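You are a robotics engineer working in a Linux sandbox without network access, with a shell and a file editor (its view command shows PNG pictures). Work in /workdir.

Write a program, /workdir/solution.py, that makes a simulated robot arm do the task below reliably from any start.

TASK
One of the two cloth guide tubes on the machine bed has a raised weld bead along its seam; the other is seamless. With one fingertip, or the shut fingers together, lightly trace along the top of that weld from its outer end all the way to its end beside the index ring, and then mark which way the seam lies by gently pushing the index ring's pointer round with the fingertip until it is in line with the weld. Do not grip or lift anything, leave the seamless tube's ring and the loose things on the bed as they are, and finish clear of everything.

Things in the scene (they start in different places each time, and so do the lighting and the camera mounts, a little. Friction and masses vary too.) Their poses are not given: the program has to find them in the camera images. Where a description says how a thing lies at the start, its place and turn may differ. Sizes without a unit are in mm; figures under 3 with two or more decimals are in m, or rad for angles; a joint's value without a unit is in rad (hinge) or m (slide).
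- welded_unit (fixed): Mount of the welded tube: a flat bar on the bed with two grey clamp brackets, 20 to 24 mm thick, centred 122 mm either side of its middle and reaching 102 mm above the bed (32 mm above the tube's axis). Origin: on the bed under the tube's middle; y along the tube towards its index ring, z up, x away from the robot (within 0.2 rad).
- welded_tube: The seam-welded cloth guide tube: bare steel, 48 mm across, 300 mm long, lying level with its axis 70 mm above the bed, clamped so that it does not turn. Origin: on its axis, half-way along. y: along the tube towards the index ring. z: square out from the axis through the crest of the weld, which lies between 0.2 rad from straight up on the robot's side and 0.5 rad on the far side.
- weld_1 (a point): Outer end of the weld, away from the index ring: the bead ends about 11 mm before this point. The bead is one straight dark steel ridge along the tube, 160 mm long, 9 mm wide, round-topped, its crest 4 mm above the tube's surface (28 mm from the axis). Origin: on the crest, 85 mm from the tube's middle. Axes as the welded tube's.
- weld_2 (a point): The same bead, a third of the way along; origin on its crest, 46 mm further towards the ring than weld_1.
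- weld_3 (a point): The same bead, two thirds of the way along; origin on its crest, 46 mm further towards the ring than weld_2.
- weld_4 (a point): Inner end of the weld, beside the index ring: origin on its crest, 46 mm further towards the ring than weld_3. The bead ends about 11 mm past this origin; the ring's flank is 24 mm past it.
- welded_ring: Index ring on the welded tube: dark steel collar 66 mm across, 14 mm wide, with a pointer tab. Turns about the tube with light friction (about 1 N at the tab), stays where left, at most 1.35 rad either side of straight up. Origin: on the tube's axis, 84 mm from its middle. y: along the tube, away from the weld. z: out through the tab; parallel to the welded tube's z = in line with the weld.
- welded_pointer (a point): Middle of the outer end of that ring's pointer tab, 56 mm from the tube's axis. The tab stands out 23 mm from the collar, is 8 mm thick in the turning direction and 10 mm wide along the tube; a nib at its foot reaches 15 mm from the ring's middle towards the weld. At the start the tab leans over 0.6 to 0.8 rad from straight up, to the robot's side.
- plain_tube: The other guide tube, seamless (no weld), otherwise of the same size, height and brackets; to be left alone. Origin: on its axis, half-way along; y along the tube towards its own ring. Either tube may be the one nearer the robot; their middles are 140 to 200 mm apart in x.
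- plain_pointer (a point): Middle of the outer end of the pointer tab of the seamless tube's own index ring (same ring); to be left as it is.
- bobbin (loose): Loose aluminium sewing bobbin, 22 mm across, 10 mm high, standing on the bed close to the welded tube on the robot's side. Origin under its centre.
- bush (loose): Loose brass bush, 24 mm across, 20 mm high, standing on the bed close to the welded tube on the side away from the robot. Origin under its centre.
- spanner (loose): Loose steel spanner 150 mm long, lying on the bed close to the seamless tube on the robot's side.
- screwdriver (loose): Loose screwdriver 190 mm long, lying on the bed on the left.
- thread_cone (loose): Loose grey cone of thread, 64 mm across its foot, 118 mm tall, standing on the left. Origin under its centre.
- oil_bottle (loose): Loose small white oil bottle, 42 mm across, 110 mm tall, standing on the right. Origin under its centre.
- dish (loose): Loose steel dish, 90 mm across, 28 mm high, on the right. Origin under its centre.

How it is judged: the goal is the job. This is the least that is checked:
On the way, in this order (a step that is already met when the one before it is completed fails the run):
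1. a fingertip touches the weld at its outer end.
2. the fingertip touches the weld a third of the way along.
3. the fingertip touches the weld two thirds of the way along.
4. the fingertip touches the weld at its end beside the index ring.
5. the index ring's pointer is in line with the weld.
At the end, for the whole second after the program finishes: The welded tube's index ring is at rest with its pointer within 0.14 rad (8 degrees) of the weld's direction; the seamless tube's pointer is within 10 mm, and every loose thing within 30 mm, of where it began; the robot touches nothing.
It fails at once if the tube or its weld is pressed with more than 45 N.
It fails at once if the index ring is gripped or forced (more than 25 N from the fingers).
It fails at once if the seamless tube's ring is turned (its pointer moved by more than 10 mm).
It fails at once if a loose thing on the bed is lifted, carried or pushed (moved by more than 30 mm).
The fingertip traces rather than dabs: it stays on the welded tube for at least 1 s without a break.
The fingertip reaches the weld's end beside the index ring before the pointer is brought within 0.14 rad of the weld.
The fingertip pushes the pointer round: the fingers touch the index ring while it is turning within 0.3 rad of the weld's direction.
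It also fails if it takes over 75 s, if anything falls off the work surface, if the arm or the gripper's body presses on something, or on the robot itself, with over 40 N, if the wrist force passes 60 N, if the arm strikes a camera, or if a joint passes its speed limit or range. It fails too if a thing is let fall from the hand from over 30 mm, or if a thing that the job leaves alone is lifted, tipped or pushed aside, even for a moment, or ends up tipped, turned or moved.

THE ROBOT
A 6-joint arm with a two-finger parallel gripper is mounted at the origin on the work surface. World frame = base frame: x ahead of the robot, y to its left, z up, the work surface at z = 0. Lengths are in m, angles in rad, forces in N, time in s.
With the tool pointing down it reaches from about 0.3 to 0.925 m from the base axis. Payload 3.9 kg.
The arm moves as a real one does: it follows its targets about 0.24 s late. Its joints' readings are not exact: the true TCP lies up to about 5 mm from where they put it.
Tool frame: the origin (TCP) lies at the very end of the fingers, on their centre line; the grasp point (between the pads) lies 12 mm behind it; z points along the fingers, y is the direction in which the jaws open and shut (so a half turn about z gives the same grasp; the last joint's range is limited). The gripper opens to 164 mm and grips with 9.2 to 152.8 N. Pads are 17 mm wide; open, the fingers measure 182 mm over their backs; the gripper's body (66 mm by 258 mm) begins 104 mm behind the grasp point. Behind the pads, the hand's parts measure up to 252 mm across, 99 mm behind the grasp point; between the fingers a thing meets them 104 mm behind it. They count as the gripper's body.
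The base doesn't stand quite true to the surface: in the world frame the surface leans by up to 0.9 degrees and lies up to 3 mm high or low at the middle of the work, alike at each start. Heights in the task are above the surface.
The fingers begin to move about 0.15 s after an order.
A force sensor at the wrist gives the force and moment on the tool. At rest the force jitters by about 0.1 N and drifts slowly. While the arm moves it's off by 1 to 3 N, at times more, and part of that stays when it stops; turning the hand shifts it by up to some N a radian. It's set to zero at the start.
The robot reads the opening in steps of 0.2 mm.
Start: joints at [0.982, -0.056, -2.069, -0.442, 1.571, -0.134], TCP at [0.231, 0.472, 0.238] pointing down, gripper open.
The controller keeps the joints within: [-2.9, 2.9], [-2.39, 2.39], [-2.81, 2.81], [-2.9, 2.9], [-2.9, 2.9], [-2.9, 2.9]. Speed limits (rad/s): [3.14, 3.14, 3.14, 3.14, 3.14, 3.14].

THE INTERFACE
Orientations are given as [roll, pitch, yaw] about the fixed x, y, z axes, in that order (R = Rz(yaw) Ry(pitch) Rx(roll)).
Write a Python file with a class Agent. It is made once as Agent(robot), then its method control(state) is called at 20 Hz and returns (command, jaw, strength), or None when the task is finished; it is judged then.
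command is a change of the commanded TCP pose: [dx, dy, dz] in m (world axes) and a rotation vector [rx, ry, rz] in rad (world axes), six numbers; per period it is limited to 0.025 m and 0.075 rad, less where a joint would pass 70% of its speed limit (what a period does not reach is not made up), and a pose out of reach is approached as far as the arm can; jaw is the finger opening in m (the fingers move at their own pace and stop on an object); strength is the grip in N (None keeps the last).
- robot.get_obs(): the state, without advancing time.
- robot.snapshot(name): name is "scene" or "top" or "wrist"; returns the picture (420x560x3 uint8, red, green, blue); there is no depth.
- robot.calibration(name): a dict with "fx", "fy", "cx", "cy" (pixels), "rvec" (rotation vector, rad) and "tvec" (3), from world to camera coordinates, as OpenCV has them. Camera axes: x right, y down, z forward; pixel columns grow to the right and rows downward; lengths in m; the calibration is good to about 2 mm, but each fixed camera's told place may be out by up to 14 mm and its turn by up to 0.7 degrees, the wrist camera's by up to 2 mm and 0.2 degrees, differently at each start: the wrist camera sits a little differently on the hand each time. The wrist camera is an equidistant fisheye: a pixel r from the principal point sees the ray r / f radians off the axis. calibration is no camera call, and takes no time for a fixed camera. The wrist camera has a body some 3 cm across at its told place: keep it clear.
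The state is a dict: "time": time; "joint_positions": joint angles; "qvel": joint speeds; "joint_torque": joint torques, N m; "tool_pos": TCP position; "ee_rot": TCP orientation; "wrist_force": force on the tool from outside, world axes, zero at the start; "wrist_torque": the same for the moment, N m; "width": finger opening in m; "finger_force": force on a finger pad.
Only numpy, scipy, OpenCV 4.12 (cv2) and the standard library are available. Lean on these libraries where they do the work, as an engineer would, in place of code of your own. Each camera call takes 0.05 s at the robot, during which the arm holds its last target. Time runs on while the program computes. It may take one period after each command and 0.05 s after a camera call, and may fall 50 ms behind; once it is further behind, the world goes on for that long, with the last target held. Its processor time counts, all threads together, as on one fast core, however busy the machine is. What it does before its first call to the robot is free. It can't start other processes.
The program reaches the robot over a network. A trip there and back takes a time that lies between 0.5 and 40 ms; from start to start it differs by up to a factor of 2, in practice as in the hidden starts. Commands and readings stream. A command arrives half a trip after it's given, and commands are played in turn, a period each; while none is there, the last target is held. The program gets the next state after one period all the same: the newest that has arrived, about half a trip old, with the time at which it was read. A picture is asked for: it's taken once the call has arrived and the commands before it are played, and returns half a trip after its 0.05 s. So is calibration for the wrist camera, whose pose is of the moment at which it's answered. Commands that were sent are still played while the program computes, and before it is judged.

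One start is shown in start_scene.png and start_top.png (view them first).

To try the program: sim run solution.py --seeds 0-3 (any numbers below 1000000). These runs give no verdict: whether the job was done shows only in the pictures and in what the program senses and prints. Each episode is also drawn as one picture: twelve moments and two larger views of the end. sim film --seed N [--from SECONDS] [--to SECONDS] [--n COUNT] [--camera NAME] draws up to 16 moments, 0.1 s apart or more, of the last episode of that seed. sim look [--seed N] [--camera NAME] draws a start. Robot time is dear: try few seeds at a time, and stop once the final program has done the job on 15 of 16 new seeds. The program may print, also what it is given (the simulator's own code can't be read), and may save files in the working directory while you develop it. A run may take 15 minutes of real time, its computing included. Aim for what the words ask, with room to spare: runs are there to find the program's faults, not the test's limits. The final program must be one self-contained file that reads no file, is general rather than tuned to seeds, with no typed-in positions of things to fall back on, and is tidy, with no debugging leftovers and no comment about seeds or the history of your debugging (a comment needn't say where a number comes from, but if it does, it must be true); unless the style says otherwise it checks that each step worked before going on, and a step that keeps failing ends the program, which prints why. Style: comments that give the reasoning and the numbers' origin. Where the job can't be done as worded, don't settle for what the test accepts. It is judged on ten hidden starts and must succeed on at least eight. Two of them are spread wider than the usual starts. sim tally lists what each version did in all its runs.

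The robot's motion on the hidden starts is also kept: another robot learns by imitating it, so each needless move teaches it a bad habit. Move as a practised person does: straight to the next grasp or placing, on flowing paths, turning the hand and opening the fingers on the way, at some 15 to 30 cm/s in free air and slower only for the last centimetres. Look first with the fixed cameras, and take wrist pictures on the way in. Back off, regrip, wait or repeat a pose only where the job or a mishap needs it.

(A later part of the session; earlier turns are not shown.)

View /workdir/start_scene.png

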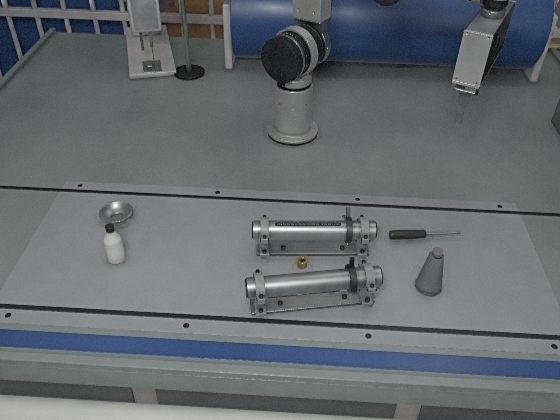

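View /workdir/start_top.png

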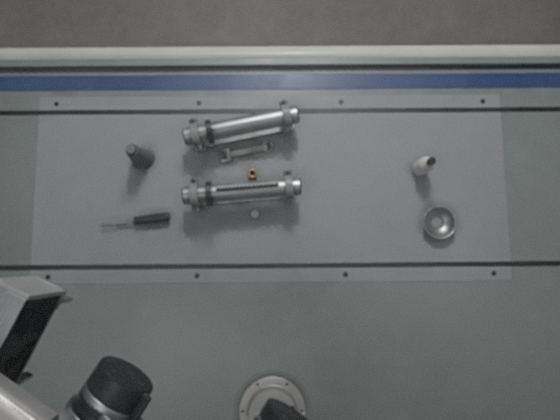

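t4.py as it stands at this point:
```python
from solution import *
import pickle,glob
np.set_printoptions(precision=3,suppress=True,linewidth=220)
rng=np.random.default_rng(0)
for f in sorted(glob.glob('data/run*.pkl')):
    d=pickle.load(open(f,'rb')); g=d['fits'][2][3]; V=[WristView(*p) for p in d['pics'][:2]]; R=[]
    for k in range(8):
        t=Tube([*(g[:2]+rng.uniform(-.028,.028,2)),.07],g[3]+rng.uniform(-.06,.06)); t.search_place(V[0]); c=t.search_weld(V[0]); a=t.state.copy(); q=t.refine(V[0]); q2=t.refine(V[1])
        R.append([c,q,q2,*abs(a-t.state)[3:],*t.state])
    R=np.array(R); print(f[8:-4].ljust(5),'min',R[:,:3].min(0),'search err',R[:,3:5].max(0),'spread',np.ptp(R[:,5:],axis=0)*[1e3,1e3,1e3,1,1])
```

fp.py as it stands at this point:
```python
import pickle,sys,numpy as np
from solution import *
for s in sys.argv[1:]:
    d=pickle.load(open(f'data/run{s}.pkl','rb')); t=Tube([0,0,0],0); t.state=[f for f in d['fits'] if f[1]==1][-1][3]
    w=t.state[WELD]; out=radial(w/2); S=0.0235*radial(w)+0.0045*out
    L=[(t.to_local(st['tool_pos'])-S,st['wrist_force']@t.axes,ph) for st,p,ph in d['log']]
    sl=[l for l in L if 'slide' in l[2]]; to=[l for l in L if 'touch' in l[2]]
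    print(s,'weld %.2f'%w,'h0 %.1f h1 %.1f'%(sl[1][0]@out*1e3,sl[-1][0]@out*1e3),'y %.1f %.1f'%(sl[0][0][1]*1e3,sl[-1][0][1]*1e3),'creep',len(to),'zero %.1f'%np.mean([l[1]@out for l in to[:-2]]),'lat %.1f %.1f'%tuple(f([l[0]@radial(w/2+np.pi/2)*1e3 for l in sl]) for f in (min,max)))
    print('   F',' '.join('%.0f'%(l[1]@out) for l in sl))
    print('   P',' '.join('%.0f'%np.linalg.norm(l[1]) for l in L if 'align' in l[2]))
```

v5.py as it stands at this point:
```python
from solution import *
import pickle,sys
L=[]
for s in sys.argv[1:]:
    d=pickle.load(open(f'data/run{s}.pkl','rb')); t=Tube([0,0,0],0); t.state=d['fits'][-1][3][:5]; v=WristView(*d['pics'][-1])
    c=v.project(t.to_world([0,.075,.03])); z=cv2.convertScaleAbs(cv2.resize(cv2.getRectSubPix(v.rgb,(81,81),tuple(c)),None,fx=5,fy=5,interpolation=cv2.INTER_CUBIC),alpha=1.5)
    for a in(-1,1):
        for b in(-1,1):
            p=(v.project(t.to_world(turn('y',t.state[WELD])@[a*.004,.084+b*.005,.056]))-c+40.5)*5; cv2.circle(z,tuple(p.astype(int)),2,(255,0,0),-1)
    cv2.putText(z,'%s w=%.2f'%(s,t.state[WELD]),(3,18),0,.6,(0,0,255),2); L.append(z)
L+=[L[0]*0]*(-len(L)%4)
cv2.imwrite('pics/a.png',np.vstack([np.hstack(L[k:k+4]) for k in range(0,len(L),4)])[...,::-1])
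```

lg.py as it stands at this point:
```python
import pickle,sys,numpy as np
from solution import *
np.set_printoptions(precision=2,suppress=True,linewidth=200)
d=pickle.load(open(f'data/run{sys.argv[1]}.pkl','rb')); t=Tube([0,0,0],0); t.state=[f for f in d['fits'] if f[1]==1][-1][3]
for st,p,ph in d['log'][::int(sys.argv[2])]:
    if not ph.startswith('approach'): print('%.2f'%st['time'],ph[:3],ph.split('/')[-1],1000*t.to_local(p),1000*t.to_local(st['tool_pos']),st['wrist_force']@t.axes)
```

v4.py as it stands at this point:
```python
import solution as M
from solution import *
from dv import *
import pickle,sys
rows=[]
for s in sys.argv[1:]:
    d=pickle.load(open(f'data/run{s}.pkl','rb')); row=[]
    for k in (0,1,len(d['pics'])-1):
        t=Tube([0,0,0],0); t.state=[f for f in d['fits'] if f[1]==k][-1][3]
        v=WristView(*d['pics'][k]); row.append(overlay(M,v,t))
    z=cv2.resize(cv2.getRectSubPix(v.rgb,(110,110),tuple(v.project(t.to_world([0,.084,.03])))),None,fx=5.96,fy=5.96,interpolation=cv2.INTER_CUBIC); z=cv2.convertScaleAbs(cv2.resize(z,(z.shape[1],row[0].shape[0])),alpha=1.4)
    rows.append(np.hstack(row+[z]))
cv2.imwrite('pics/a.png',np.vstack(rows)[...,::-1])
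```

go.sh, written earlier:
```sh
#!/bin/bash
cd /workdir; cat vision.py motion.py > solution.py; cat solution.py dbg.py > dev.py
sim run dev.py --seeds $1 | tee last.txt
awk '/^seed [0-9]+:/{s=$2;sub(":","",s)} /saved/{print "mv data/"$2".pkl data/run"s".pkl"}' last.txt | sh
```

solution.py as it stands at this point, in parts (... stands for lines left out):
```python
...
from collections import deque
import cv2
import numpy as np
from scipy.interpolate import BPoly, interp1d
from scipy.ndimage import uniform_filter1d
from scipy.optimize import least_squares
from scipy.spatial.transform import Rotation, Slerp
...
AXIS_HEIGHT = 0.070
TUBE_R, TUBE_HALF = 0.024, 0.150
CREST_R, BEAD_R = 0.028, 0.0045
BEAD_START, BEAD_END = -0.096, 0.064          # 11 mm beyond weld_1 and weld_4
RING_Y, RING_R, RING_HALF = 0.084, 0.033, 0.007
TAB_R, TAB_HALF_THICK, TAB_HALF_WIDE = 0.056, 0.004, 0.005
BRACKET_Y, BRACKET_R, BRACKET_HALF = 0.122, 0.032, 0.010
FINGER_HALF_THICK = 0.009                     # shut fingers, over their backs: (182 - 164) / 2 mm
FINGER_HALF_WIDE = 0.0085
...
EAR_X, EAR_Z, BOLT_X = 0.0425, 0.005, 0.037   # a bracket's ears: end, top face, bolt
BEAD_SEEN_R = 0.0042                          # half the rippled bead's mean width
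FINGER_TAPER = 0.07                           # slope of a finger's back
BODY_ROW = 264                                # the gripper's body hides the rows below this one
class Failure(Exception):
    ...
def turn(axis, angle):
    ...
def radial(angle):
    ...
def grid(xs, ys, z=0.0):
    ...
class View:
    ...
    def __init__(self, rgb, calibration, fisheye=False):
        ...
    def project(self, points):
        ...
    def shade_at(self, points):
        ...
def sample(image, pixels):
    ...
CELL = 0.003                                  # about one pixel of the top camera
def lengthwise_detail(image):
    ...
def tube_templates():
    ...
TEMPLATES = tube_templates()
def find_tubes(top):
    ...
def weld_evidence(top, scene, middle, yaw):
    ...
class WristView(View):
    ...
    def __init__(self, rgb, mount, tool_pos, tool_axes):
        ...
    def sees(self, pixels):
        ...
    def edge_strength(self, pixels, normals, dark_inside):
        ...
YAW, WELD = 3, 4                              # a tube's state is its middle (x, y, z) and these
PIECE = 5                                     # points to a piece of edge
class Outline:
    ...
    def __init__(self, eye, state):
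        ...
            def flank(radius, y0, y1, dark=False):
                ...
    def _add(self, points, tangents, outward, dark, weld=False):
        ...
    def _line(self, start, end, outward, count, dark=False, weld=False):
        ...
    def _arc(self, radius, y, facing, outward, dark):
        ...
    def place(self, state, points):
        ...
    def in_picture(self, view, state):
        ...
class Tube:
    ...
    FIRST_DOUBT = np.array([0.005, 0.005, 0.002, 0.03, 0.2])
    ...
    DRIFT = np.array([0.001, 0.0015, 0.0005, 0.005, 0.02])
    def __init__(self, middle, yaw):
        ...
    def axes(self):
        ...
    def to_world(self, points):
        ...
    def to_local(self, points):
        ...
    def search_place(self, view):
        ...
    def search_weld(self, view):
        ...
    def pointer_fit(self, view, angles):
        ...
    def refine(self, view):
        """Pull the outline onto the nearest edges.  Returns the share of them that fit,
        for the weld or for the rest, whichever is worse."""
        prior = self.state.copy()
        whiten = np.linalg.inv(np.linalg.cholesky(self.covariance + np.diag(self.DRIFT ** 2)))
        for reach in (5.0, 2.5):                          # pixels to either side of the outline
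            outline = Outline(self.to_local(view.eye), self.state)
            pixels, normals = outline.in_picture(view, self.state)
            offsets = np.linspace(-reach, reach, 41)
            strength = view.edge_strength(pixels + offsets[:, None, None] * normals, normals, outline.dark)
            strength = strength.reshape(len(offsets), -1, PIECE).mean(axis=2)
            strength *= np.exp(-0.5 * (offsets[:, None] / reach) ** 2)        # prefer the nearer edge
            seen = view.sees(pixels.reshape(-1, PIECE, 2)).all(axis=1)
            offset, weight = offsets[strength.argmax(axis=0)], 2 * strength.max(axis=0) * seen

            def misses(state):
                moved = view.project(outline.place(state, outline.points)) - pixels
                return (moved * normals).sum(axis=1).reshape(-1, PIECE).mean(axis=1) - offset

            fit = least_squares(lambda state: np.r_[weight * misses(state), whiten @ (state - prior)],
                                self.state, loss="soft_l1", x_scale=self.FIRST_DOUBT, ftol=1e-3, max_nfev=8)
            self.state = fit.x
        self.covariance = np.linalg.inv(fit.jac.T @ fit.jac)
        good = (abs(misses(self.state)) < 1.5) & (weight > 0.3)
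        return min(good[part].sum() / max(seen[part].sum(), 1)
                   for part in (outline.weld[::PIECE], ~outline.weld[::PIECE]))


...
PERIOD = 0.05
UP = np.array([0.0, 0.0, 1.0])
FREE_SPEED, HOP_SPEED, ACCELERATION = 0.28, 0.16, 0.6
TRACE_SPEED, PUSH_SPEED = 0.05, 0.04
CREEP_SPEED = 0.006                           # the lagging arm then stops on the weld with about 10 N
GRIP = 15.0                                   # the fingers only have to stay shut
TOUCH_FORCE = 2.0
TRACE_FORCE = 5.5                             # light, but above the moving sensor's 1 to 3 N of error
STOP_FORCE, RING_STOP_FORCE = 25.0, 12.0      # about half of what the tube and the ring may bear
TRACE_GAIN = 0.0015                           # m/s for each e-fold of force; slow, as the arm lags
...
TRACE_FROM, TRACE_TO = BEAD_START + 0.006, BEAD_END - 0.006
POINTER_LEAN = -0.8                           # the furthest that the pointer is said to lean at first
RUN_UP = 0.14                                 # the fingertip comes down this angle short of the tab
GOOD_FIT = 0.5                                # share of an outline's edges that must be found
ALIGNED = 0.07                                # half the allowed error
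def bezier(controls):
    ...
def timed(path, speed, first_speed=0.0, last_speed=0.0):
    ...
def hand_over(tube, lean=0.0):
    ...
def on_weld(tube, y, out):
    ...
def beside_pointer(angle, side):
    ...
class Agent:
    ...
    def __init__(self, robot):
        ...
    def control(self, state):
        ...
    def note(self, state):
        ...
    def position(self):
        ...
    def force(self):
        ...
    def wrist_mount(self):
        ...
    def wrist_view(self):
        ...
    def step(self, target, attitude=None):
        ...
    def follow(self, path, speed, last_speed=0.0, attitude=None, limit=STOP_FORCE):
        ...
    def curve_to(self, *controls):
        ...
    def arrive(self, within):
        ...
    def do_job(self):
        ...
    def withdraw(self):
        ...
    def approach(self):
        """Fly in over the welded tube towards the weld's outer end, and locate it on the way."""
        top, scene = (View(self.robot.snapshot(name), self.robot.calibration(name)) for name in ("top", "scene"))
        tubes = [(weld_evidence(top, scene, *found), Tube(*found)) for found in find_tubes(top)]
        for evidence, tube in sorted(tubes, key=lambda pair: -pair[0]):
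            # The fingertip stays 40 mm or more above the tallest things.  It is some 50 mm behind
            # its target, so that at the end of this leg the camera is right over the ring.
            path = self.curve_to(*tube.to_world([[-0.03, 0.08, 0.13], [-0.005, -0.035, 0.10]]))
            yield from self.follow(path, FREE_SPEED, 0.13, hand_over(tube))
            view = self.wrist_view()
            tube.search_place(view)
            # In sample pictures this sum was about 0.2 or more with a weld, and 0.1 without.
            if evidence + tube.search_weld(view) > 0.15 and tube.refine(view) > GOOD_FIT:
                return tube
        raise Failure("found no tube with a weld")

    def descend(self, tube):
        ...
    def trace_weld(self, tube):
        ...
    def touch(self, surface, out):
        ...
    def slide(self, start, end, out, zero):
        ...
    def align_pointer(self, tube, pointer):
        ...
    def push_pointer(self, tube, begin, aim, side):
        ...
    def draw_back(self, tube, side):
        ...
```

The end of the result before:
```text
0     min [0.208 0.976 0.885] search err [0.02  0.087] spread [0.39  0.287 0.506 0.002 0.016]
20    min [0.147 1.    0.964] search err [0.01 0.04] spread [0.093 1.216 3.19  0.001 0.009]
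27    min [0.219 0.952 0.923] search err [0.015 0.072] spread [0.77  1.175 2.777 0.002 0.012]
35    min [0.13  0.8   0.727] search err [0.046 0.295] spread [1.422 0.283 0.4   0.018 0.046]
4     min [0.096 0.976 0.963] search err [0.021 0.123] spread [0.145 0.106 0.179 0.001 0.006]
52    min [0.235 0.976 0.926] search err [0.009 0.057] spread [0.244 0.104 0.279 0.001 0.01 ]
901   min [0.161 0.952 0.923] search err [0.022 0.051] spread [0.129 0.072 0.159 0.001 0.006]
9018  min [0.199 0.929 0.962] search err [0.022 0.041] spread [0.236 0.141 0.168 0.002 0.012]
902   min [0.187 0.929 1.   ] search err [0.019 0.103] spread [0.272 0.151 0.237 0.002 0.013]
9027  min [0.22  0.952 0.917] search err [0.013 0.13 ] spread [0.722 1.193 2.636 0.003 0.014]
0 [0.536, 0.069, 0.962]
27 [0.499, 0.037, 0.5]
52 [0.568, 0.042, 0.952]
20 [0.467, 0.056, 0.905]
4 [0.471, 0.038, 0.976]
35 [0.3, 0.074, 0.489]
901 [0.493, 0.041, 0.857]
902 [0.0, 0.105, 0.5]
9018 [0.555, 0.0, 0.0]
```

```bash
cd /workdir; sed -i 's/for reach in (5.0, 2.5):     /for reach in (6.0, 4.0, 2.5):/' vision.py; sed -i 's/\[\[-0.03, 0.08, 0.13\], \[-0.005, -0.035, 0.10\]\]/[[-0.01, 0.09, 0.13], [0.005, -0.035, 0.10]]/' motion.py; cat vision.py motion.py > solution.py; OMP_NUM_THREADS=1 python3 t4.py; ./go.sh 4 && grep -q "seed 4: ran" last.txt && ./go.sh 100-103; python3 fp.py 4 100 101 102 103; python3 v5.py 4 100 101 102 103
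```

View /workdir/pics/a.png

```text
0     min [0.208 0.976 0.885] search err [0.02  0.094] spread [0.173 0.113 0.215 0.001 0.006]
20    min [0.147 1.    1.   ] search err [0.01  0.048] spread [0.035 0.072 0.182 0.    0.002]
27    min [0.219 0.952 0.926] search err [0.015 0.081] spread [0.09  0.06  0.093 0.001 0.004]
35    min [0.13  0.933 0.818] search err [0.057 0.332] spread [0.737 0.071 0.267 0.009 0.013]
4     min [0.096 0.976 0.963] search err [0.021 0.13 ] spread [0.059 0.034 0.141 0.    0.003]
52    min [0.235 0.976 0.926] search err [0.011 0.057] spread [0.18  0.171 0.357 0.002 0.007]
901   min [0.161 0.952 0.923] search err [0.023 0.051] spread [0.109 0.06  0.135 0.001 0.005]
9018  min [0.199 0.929 0.962] search err [0.023 0.045] spread [0.203 0.105 0.135 0.001 0.01 ]
902   min [0.187 0.929 1.   ] search err [0.02  0.106] spread [0.162 0.083 0.127 0.001 0.007]
9027  min [0.22  0.952 0.917] search err [0.014 0.134] spread [0.128 0.09  0.288 0.001 0.008]
seed 4: ran (13.64 s, 0.17 s of it while the program computed)
  peaks (forces smoothed over 0.04 s; joint_speed as a share of its limit): {'wrist_N': 11.68, 'joint_speed': 0.26}
  printed:
      2.27 search_place 0.51 [ 0.4364  0.0453  0.07   -0.2     0.    ] 0.035
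      2.27 search_weld 0.1 [ 0.44    0.0446  0.07   -0.17    0.1074] 0.026
      2.27 refine 0.98 [ 0.4391  0.0453  0.0675 -0.1708  0.1583] 0.021
      2.97 refine 1.0 [ 0.4389  0.0447  0.0683 -0.1726  0.1558] 0.022
      2.97 pointer_fit [-0.6   0.69] [ 0.4389  0.0447  0.0683 -0.1726  0.1558] 0.009
      12.17 refine 0.95 [ 0.4392  0.0458  0.068  -0.1727  0.1548] 0.023
      12.17 pointer_fit [-0.02  0.42] [ 0.4392  0.0458  0.068  -0.1727  0.1548] 0.025
      12.17 refine 0.95 [ 0.439   0.0452  0.0674 -0.1734  0.1514] 0.018
      12.17 pointer_fit [0.12 0.51] [ 0.439   0.0452  0.0674 -0.1734  0.1514] 0.020
    saved r_41692
seed 4 drawn, picture: /workdir/pics/film_29_4.png
1 run
seed 100: ran (13.16 s, 0.29 s of it while the program computed)
  peaks (forces smoothed over 0.04 s; joint_speed as a share of its limit): {'wrist_N': 17.79, 'joint_speed': 0.26}
  printed:
      2.18 search_place 0.41 [ 0.4384  0.118   0.07   -0.2     0.    ] 0.049
      2.18 search_weld 0.14 [ 0.4372  0.1182  0.07   -0.21   -0.0001] 0.028
      2.18 refine 0.98 [ 0.4372  0.117   0.0691 -0.2039 -0.012 ] 0.025
      2.89 refine 0.96 [ 0.4381  0.1183  0.0681 -0.1941 -0.0617] 0.028
      2.89 pointer_fit [-0.6   0.61] [ 0.4381  0.1183  0.0681 -0.1941 -0.0617] 0.010
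      11.70 refine 0.98 [ 0.4376  0.1186  0.0689 -0.193  -0.0667] 0.024
      11.70 pointer_fit [-0.11  0.28] [ 0.4376  0.1186  0.0689 -0.193  -0.0667] 0.036
      11.70 refine 0.95 [ 0.4384  0.1186  0.0688 -0.1973 -0.0824] 0.023
      11.70 pointer_fit [-0.09  0.45] [ 0.4384  0.1186  0.0688 -0.1973 -0.0824] 0.023
    saved r_312375
seed 101: ran (13.62 s, 0.3 s of it while the program computed)
  peaks (forces smoothed over 0.04 s; joint_speed as a share of its limit): {'wrist_N': 14.57, 'joint_speed': 0.26}
  printed:
      2.77 search_place 0.47 [0.6357 0.0467 0.07   0.05   0.    ] 0.042
      2.77 search_weld 0.27 [ 0.6333  0.0466  0.07    0.03   -0.0374] 0.027
      2.77 refine 0.95 [ 0.6322  0.0458  0.0698  0.0262 -0.0105] 0.026
      3.53 refine 0.93 [ 0.633   0.0463  0.0688  0.0309 -0.0505] 0.026
      3.53 pointer_fit [-0.63  0.68] [ 0.633   0.0463  0.0688  0.0309 -0.0505] 0.010
      12.13 refine 0.98 [ 0.6334  0.0458  0.071   0.0294 -0.0449] 0.026
      12.13 pointer_fit [-0.39  0.39] [ 0.6334  0.0458  0.071   0.0294 -0.0449] 0.031
      12.13 refine 0.95 [ 0.6337  0.0455  0.0707  0.029  -0.0554] 0.025
      12.13 pointer_fit [-0.2   0.41] [ 0.6337  0.0455  0.0707  0.029  -0.0554] 0.032
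    saved r_621943
seed 102: ran (13.13 s, 0.27 s of it while the program computed)
  peaks (forces smoothed over 0.04 s; joint_speed as a share of its limit): {'wrist_N': 10.42, 'joint_speed': 0.27}
  printed:
      2.41 search_place 0.49 [ 0.5133  0.0551  0.07   -0.05    0.    ] 0.042
      2.41 search_weld 0.23 [ 0.5084  0.0555  0.07   -0.09   -0.0417] 0.028
      2.41 refine 0.9 [ 0.5079  0.0558  0.0686 -0.0886 -0.0238] 0.022
      3.21 refine 0.96 [ 0.508   0.0563  0.065  -0.0888 -0.0346] 0.022
      3.21 pointer_fit [-0.78  0.76] [ 0.508   0.0563  0.065  -0.0888 -0.0346] 0.009
      11.67 refine 0.98 [ 0.5082  0.0561  0.0689 -0.0876 -0.0309] 0.022
      11.67 pointer_fit [-0.05  0.52] [ 0.5082  0.0561  0.0689 -0.0876 -0.0309] 0.033
      11.67 refine 0.93 [ 0.5087  0.0555  0.0685 -0.0852 -0.0344] 0.023
      11.67 pointer_fit [-0.17  0.52] [ 0.5087  0.0555  0.0685 -0.0852 -0.0344] 0.031
    saved r_319122
seed 103: ran (14.38 s, 0.27 s of it while the program computed)
  peaks (forces smoothed over 0.04 s; joint_speed as a share of its limit): {'wrist_N': 11.3, 'joint_speed': 0.27}
  printed:
      2.77 search_place 0.48 [0.6797 0.0552 0.07   0.15   0.    ] 0.041
      2.77 search_weld 0.0 [0.6797 0.0552 0.07   0.15   0.0021] 0.022
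      2.77 refine 0.93 [0.6778 0.0556 0.0706 0.1351 0.0967] 0.023
      3.62 refine 1.0 [0.6783 0.0554 0.0713 0.1349 0.0875] 0.021
      3.62 pointer_fit [-0.69  0.71] [0.6783 0.0554 0.0713 0.1349 0.0875] 0.008
      12.93 refine 0.98 [0.6771 0.0555 0.0716 0.1333 0.0932] 0.024
      12.93 pointer_fit [0.06 0.38] [0.6771 0.0555 0.0716 0.1333 0.0932] 0.028
      12.93 refine 0.76 [0.6774 0.0551 0.0715 0.1318 0.0966] 0.022
      12.93 pointer_fit [0.1  0.53] [0.6774 0.0551 0.0715 0.1318 0.0966] 0.028
    saved r_814565
seed 100 drawn, picture: /workdir/pics/film_33_100.png
seed 101 drawn, picture: /workdir/pics/film_33_101.png
seed 102 drawn, picture: /workdir/pics/film_33_102.png
seed 103 drawn, picture: /workdir/pics/film_33_103.png
4 run
4 weld 0.16 h0 -0.5 h1 0.6 y -89.9 54.5 creep 20 zero 0.1 lat 0.2 0.5
   F 2 4 8 8 7 5 5 4 4 5 5 5 5 5 6 6 6 7 7 8 8 8 9 9 8 9 9 9 9 9 9 8 8 8 8 7 7 7 8 8 8 8 8 7 8 8 8 8 7 8 8 8 8 8 9 9 8 8 8 8 8 8 7 7 6 6
   P 7 6 6 6 3 2 2 2 1 2 2 2 1 1 1 2 1 2 1 1 1 1 1 1 1 1 1 1 1 1 1 1 0 0 0 0 0 0 1 1 1 1 1 1 1 1 1 1 1 1 1 1 1 1 1 1 1 1 1 1 1 1 1 1 1 1 1 1 1 1 1 1 1 1 1 0 0 1 1 1 1 1 1 1 1 1 1 1 1 1 1
100 weld -0.06 h0 0.1 h1 1.5 y -89.8 54.4 creep 18 zero 0.2 lat -0.2 0.5
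   F 3 4 8 9 9 9 7 6 5 5 5 5 6 6 7 8 9 10 10 12 13 13 13 13 12 13 12 11 11 10 10 8 7 6 6 6 6 7 7 8 8 9 9 9 10 12 13 13 13 13 12 12 11 11 10 10 9 6 5 4 3 2 2 1 2
   P 3 5 4 1 1 1 1 1 1 1 1 1 0 2 2 1 2 1 2 1 1 1 1 1 1 1 1 1 1 0 1 1 0 1 0 0 0 0 1 1 1 1 1 1 1 1 1 1 1 1 1 1 1 1 1 1 1 1 1 1 0 1 1 1 1 1 0 0 1 0 1 1 2 1 1 1 1 0 1 1 1 1 1 2 1
101 weld -0.05 h0 1.5 h1 2.4 y -89.9 54.2 creep 14 zero -0.0 lat 0.1 0.6
   F 5 11 12 12 12 11 8 8 7 7 7 7 6 7 7 7 6 6 6 7 7 7 8 8 8 8 8 8 8 8 8 8 8 8 8 8 8 8 9 8 8 7 5 3 2 2 2 2 2 2 3 4 5 6 7 7 8 8 9 9 9 9 9 9 9 8
   P 9 8 7 5 4 1 2 1 1 2 1 1 1 1 1 1 1 2 2 2 1 1 1 0 1 1 2 1 1 1 1 1 1 1 1 0 0 2 2 2 1 1 2 1 1 1 1 2 2 1 1 1 1 1 1 1 1 1 1 1 1 1 1 1 1 1 1 1 1 1 1 2 1 1 1 1 1 0 1 1 1 1 2 1
102 weld -0.03 h0 3.9 h1 4.8 y -89.9 54.9 creep 7 zero 0.0 lat 0.2 0.7
   F 3 4 6 7 5 5 5 6 6 6 5 5 4 4 4 4 5 6 6 5 5 5 5 6 5 5 6 6 6 6 6 7 8 8 8 8 8 8 8 8 8 7 8 8 8 8 8 7 7 8 8 8 8 8 8 8 8 8 8 9 7 7 7 7 6 6
   P 7 6 6 7 3 1 2 2 2 1 1 1 2 1 0 1 1 1 1 2 1 1 1 1 1 0 1 1 1 0 1 1 0 0 0 1 1 2 1 1 1 1 1 1 1 1 1 1 1 1 1 1 1 1 1 1 1 1 1 1 1 1 1 1 1 1 1 1 1 1 1 1 1 2 0 1 1 0 1 1 0 1 0 1 1 1
103 weld 0.09 h0 -0.0 h1 1.0 y -89.9 53.9 creep 19 zero -0.1 lat -0.1 0.7
   F 4 8 8 9 10 9 7 7 7 7 7 7 6 6 7 7 7 7 7 7 7 7 7 7 7 7 7 7 7 7 7 7 7 7 7 7 7 8 7 7 7 7 8 7 8 7 7 7 7 7 7 7 7 7 7 7 6 7 7 7 8 8 8 8 8 8 8 9 8 8 8
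   P 10 9 8 3 1 1 2 2 2 1 1 1 2 0 0 1 1 1 1 0 1 1 1 1 1 2 1 1 1 0 1 1 0 1 1 2 1 1 1 2 1 2 1 1 2 1 1 2 1 1 1 1 1 1 1 1 1 1 1 1 1 1 1 1 1 1 1 1 2 1 1 1 1 0 1 1 1 1 2 1 1 1 1 1 0 1 0 1 1
```

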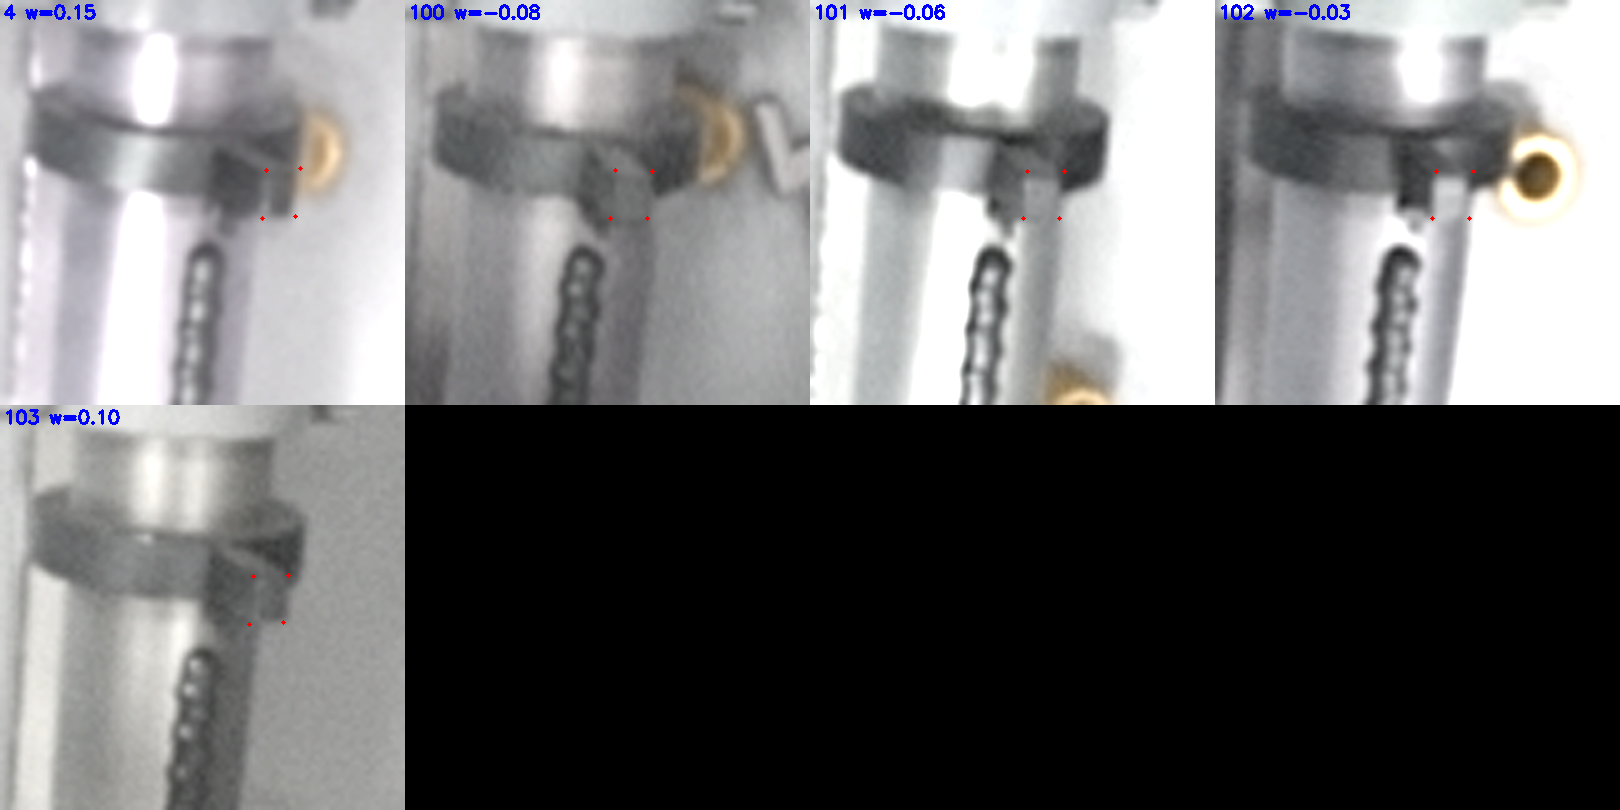

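```bash
cd /workdir; cat > t5.py <<'E'
from solution import *
import pickle,sys
np.set_printoptions(precision=3,suppress=True,linewidth=220)
for s in sys.argv[1:]:
    d=pickle.load(open(f'data/run{s}.pkl','rb')); t=Tube([0,0,0],0); t.state=d['fits'][3][3]
    F=[f for f in d['fits'] if f[0]=='pointer_fit'][-2:]; fit=sum(uniform_filter1d(f[4],3) for f in F); e=np.arange(-1.35,1.35,.015)-F[-1][3][4]
    print(s,'A',t.to_local(d['pics'][0][2]),'B',t.to_local(d['pics'][1][2]),'coarse err',d['fits'][0][2][:4]-t.state[:4],'err %.3f ratio %.2f'%(e[fit.argmax()],fit[abs(e)<.07].max()/fit[abs(e)>.1].max()))
E
python3 t5.py 4 100 101 102 103; python3 lg.py 100 1 | grep slide; python3 v4.py 103 100
```

View /workdir/pics/a.png

```text
4 A [-0.015  0.015  0.113] B [ 0.006 -0.08   0.063] coarse err [-0.006  0.005  0.002 -0.027] err -0.166 ratio 0.93
100 A [-0.01  -0.004  0.113] B [ 0.    -0.085  0.063] coarse err [-0.004 -0.014  0.002 -0.006] err -0.008 ratio 1.35
101 A [-0.011  0.011  0.111] B [ 0.001 -0.082  0.063] coarse err [0.001 0.    0.001 0.019] err -0.320 ratio 0.88
102 A [-0.001  0.023  0.115] B [ 0.003 -0.081  0.065] coarse err [0.011 0.011 0.005 0.039] err -0.131 ratio 0.97
103 A [-0.011  0.037  0.109] B [ 0.005 -0.079  0.061] coarse err [-0.003  0.026 -0.001  0.015] err 0.008 ratio 1.36
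4.19 tra slide [ -1.48 -89.25  27.83] [ -1.33 -89.81  28.2 ] [-0.6   0.3   2.49]
4.24 tra slide [ -1.47 -87.11  27.79] [ -1.16 -89.8   28.04] [-0.5   0.13  3.54]
4.29 tra slide [ -1.47 -84.61  27.82] [ -1.08 -89.76  27.93] [-3.49 -1.67  7.58]
4.34 tra slide [ -1.48 -82.12  27.85] [ -1.1  -89.73  27.93] [-2.43 -3.    8.62]
4.39 tra slide [ -1.48 -79.62  27.88] [ -1.15 -89.68  27.91] [-0.47 -6.    8.93]
4.44 tra slide [ -1.48 -77.13  27.92] [ -1.14 -89.26  27.97] [ 0.43 -7.3   9.42]
4.49 tra slide [ -1.48 -74.63  27.94] [ -1.16 -87.94  28.  ] [ 1.   -6.01  7.13]
4.54 tra slide [ -1.48 -72.14  27.94] [ -1.14 -86.17  28.05] [ 1.09 -5.2   5.79]
4.59 tra slide [ -1.48 -69.64  27.92] [ -1.15 -84.17  28.09] [ 0.9  -4.71  4.59]
4.64 tra slide [ -1.48 -67.15  27.91] [ -1.17 -81.88  28.11] [ 1.32 -3.61  4.75]
4.69 tra slide [ -1.48 -64.65  27.89] [ -1.17 -79.54  28.14] [ 1.16 -4.38  4.77]
4.74 tra slide [ -1.48 -62.16  27.88] [ -1.16 -77.03  28.17] [ 1.64 -3.99  5.07]
4.79 tra slide [ -1.48 -59.66  27.88] [ -1.15 -74.55  28.18] [ 0.95 -4.25  5.99]
4.84 tra slide [ -1.48 -57.17  27.89] [ -1.14 -72.11  28.17] [ 0.7  -5.22  6.49]
4.89 tra slide [ -1.48 -54.67  27.91] [ -1.14 -69.68  28.18] [ 0.43 -6.01  7.3 ]
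4.94 tra slide [ -1.48 -52.18  27.94] [ -1.12 -67.22  28.19] [-0.74 -6.58  7.98]
4.99 tra slide [ -1.48 -49.68  27.97] [ -1.11 -64.8   28.2 ] [-1.36 -6.98  8.75]
5.04 tra slide [ -1.48 -47.19  28.01] [ -1.09 -62.48  28.21] [-1.64 -8.47  9.87]
5.09 tra slide [ -1.48 -44.69  28.06] [ -1.09 -60.2   28.2 ] [-2.61 -9.24 10.21]
5.14 tra slide [ -1.48 -42.2   28.12] [ -1.08 -57.94  28.2 ] [ -3.32 -10.44  12.22]
5.19 tra slide [ -1.48 -39.7   28.18] [ -1.06 -55.65  28.21] [ -3.46 -10.85  12.48]
5.24 tra slide [ -1.48 -37.21  28.24] [ -1.05 -53.29  28.24] [ -4.52 -11.36  13.2 ]
5.29 tra slide [ -1.48 -34.71  28.3 ] [ -1.07 -50.85  28.24] [ -4.57 -11.3   13.17]
5.34 tra slide [ -1.48 -32.22  28.37] [ -1.07 -48.35  28.29] [ -4.63 -11.13  13.18]
5.39 tra slide [ -1.48 -29.72  28.43] [ -1.09 -45.85  28.3 ] [ -4.47 -11.13  12.08]
5.44 tra slide [ -1.48 -27.23  28.49] [ -1.08 -43.33  28.36] [ -3.68 -10.99  12.73]
5.49 tra slide [ -1.48 -24.73  28.54] [ -1.1  -40.81  28.39] [-3.61 -9.8  11.73]
5.54 tra slide [ -1.48 -22.24  28.59] [ -1.15 -38.31  28.41] [-3.94 -9.53 11.16]
5.59 tra slide [ -1.48 -19.74  28.64] [ -1.17 -35.77  28.43] [-3.27 -9.33 10.42]
5.64 tra slide [ -1.48 -17.25  28.68] [ -1.19 -33.23  28.47] [-2.85 -8.82  9.99]
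5.69 tra slide [ -1.48 -14.75  28.72] [ -1.24 -30.63  28.5 ] [-2.17 -8.32  9.64]
5.74 tra slide [ -1.48 -12.26  28.75] [ -1.26 -27.95  28.55] [-1.48 -7.32  8.28]
5.79 tra slide [-1.48 -9.76 28.77] [ -1.32 -25.23  28.58] [-0.9  -6.1   7.14]
5.84 tra slide [-1.48 -7.27 28.78] [ -1.35 -22.57  28.62] [-0.32 -5.31  6.38]
5.89 tra slide [-1.48 -4.77 28.78] [ -1.39 -19.95  28.64] [-0.21 -4.67  5.74]
5.94 tra slide [-1.48 -2.28 28.78] [ -1.41 -17.38  28.68] [ 0.13 -4.99  5.86]
5.99 tra slide [-1.48  0.22 28.78] [ -1.4  -14.87  28.7 ] [-0.37 -4.45  6.05]
6.04 tra slide [-1.48  2.71 28.8 ] [ -1.41 -12.36  28.71] [-0.42 -5.2   6.68]
6.09 tra slide [-1.48  5.21 28.81] [-1.41 -9.89 28.73] [-0.64 -5.43  6.75]
6.14 tra slide [-1.48  7.7  28.83] [-1.41 -7.38 28.74] [-0.95 -6.2   7.58]
6.19 tra slide [-1.48 10.2  28.85] [-1.41 -4.9  28.75] [-1.28 -6.42  7.84]
6.24 tra slide [-1.48 12.69 28.88] [-1.41 -2.41 28.77] [-1.42 -6.65  8.57]
6.29 tra slide [-1.48 15.19 28.92] [-1.4   0.08 28.8 ] [-1.81 -7.54  9.05]
6.34 tra slide [-1.48 17.68 28.96] [-1.41  2.54 28.8 ] [-2.12 -7.98  9.16]
6.39 tra slide [-1.48 20.18 29.  ] [-1.38  4.86 28.8 ] [-2.97 -8.57 10.25]
6.44 tra slide [-1.48 22.67 29.06] [-1.35  7.13 28.81] [-4.2  -9.85 11.99]
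6.49 tra slide [-1.48 25.17 29.12] [-1.33  9.4  28.81] [ -4.64 -10.72  13.11]
6.54 tra slide [-1.48 27.66 29.19] [-1.34 11.86 28.84] [ -4.88 -11.44  13.02]
6.59 tra slide [-1.48 30.16 29.25] [-1.34 14.32 28.87] [ -4.63 -11.62  12.96]
6.64 tra slide [-1.48 32.65 29.31] [-1.33 16.79 28.91] [ -4.42 -11.08  12.95]
6.69 tra slide [-1.48 35.15 29.37] [-1.36 19.3  28.93] [ -4.29 -10.16  12.18]
6.74 tra slide [-1.48 37.64 29.42] [-1.4  21.81 28.96] [ -4.45 -10.34  11.53]
6.79 tra slide [-1.48 40.14 29.47] [-1.42 24.32 28.98] [-4.55 -9.71 10.96]
6.84 tra slide [-1.49 42.63 29.52] [-1.45 26.84 29.02] [-4.08 -8.98 10.51]
6.89 tra slide [-1.49 45.13 29.57] [-1.46 29.35 29.05] [-4.35 -8.51 10.23]
6.94 tra slide [-1.49 47.62 29.61] [-1.49 31.87 29.08] [-3.55 -8.    9.61]
6.99 tra slide [-1.49 50.12 29.64] [-1.54 34.5  29.12] [-2.35 -7.08  8.67]
7.04 tra slide [-1.49 52.61 29.65] [-1.6  37.22 29.17] [-1.58 -5.91  6.36]
7.09 tra slide [-1.49 55.11 29.63] [-1.64 40.   29.24] [-0.43 -4.33  4.55]
7.14 tra slide [-1.49 57.25 29.59] [-1.7  42.75 29.29] [-0.21 -3.28  3.54]
7.19 tra slide [-1.49 58.   29.53] [-1.75 45.53 29.33] [ 0.62 -2.06  2.65]
7.24 tra slide [-1.48 58.   29.44] [-1.8  48.3  29.37] [ 0.74 -1.7   2.01]
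7.29 tra slide [-1.48 58.   29.34] [-1.8  50.81 29.43] [ 0.73 -1.03  1.57]
7.34 tra slide [-1.48 58.   29.19] [-1.81 52.86 29.42] [ 0.47 -0.44  1.03]
7.39 tra slide [-1.48 58.   29.09] [-1.78 54.42 29.42] [-0.03 -0.8   1.62]
```

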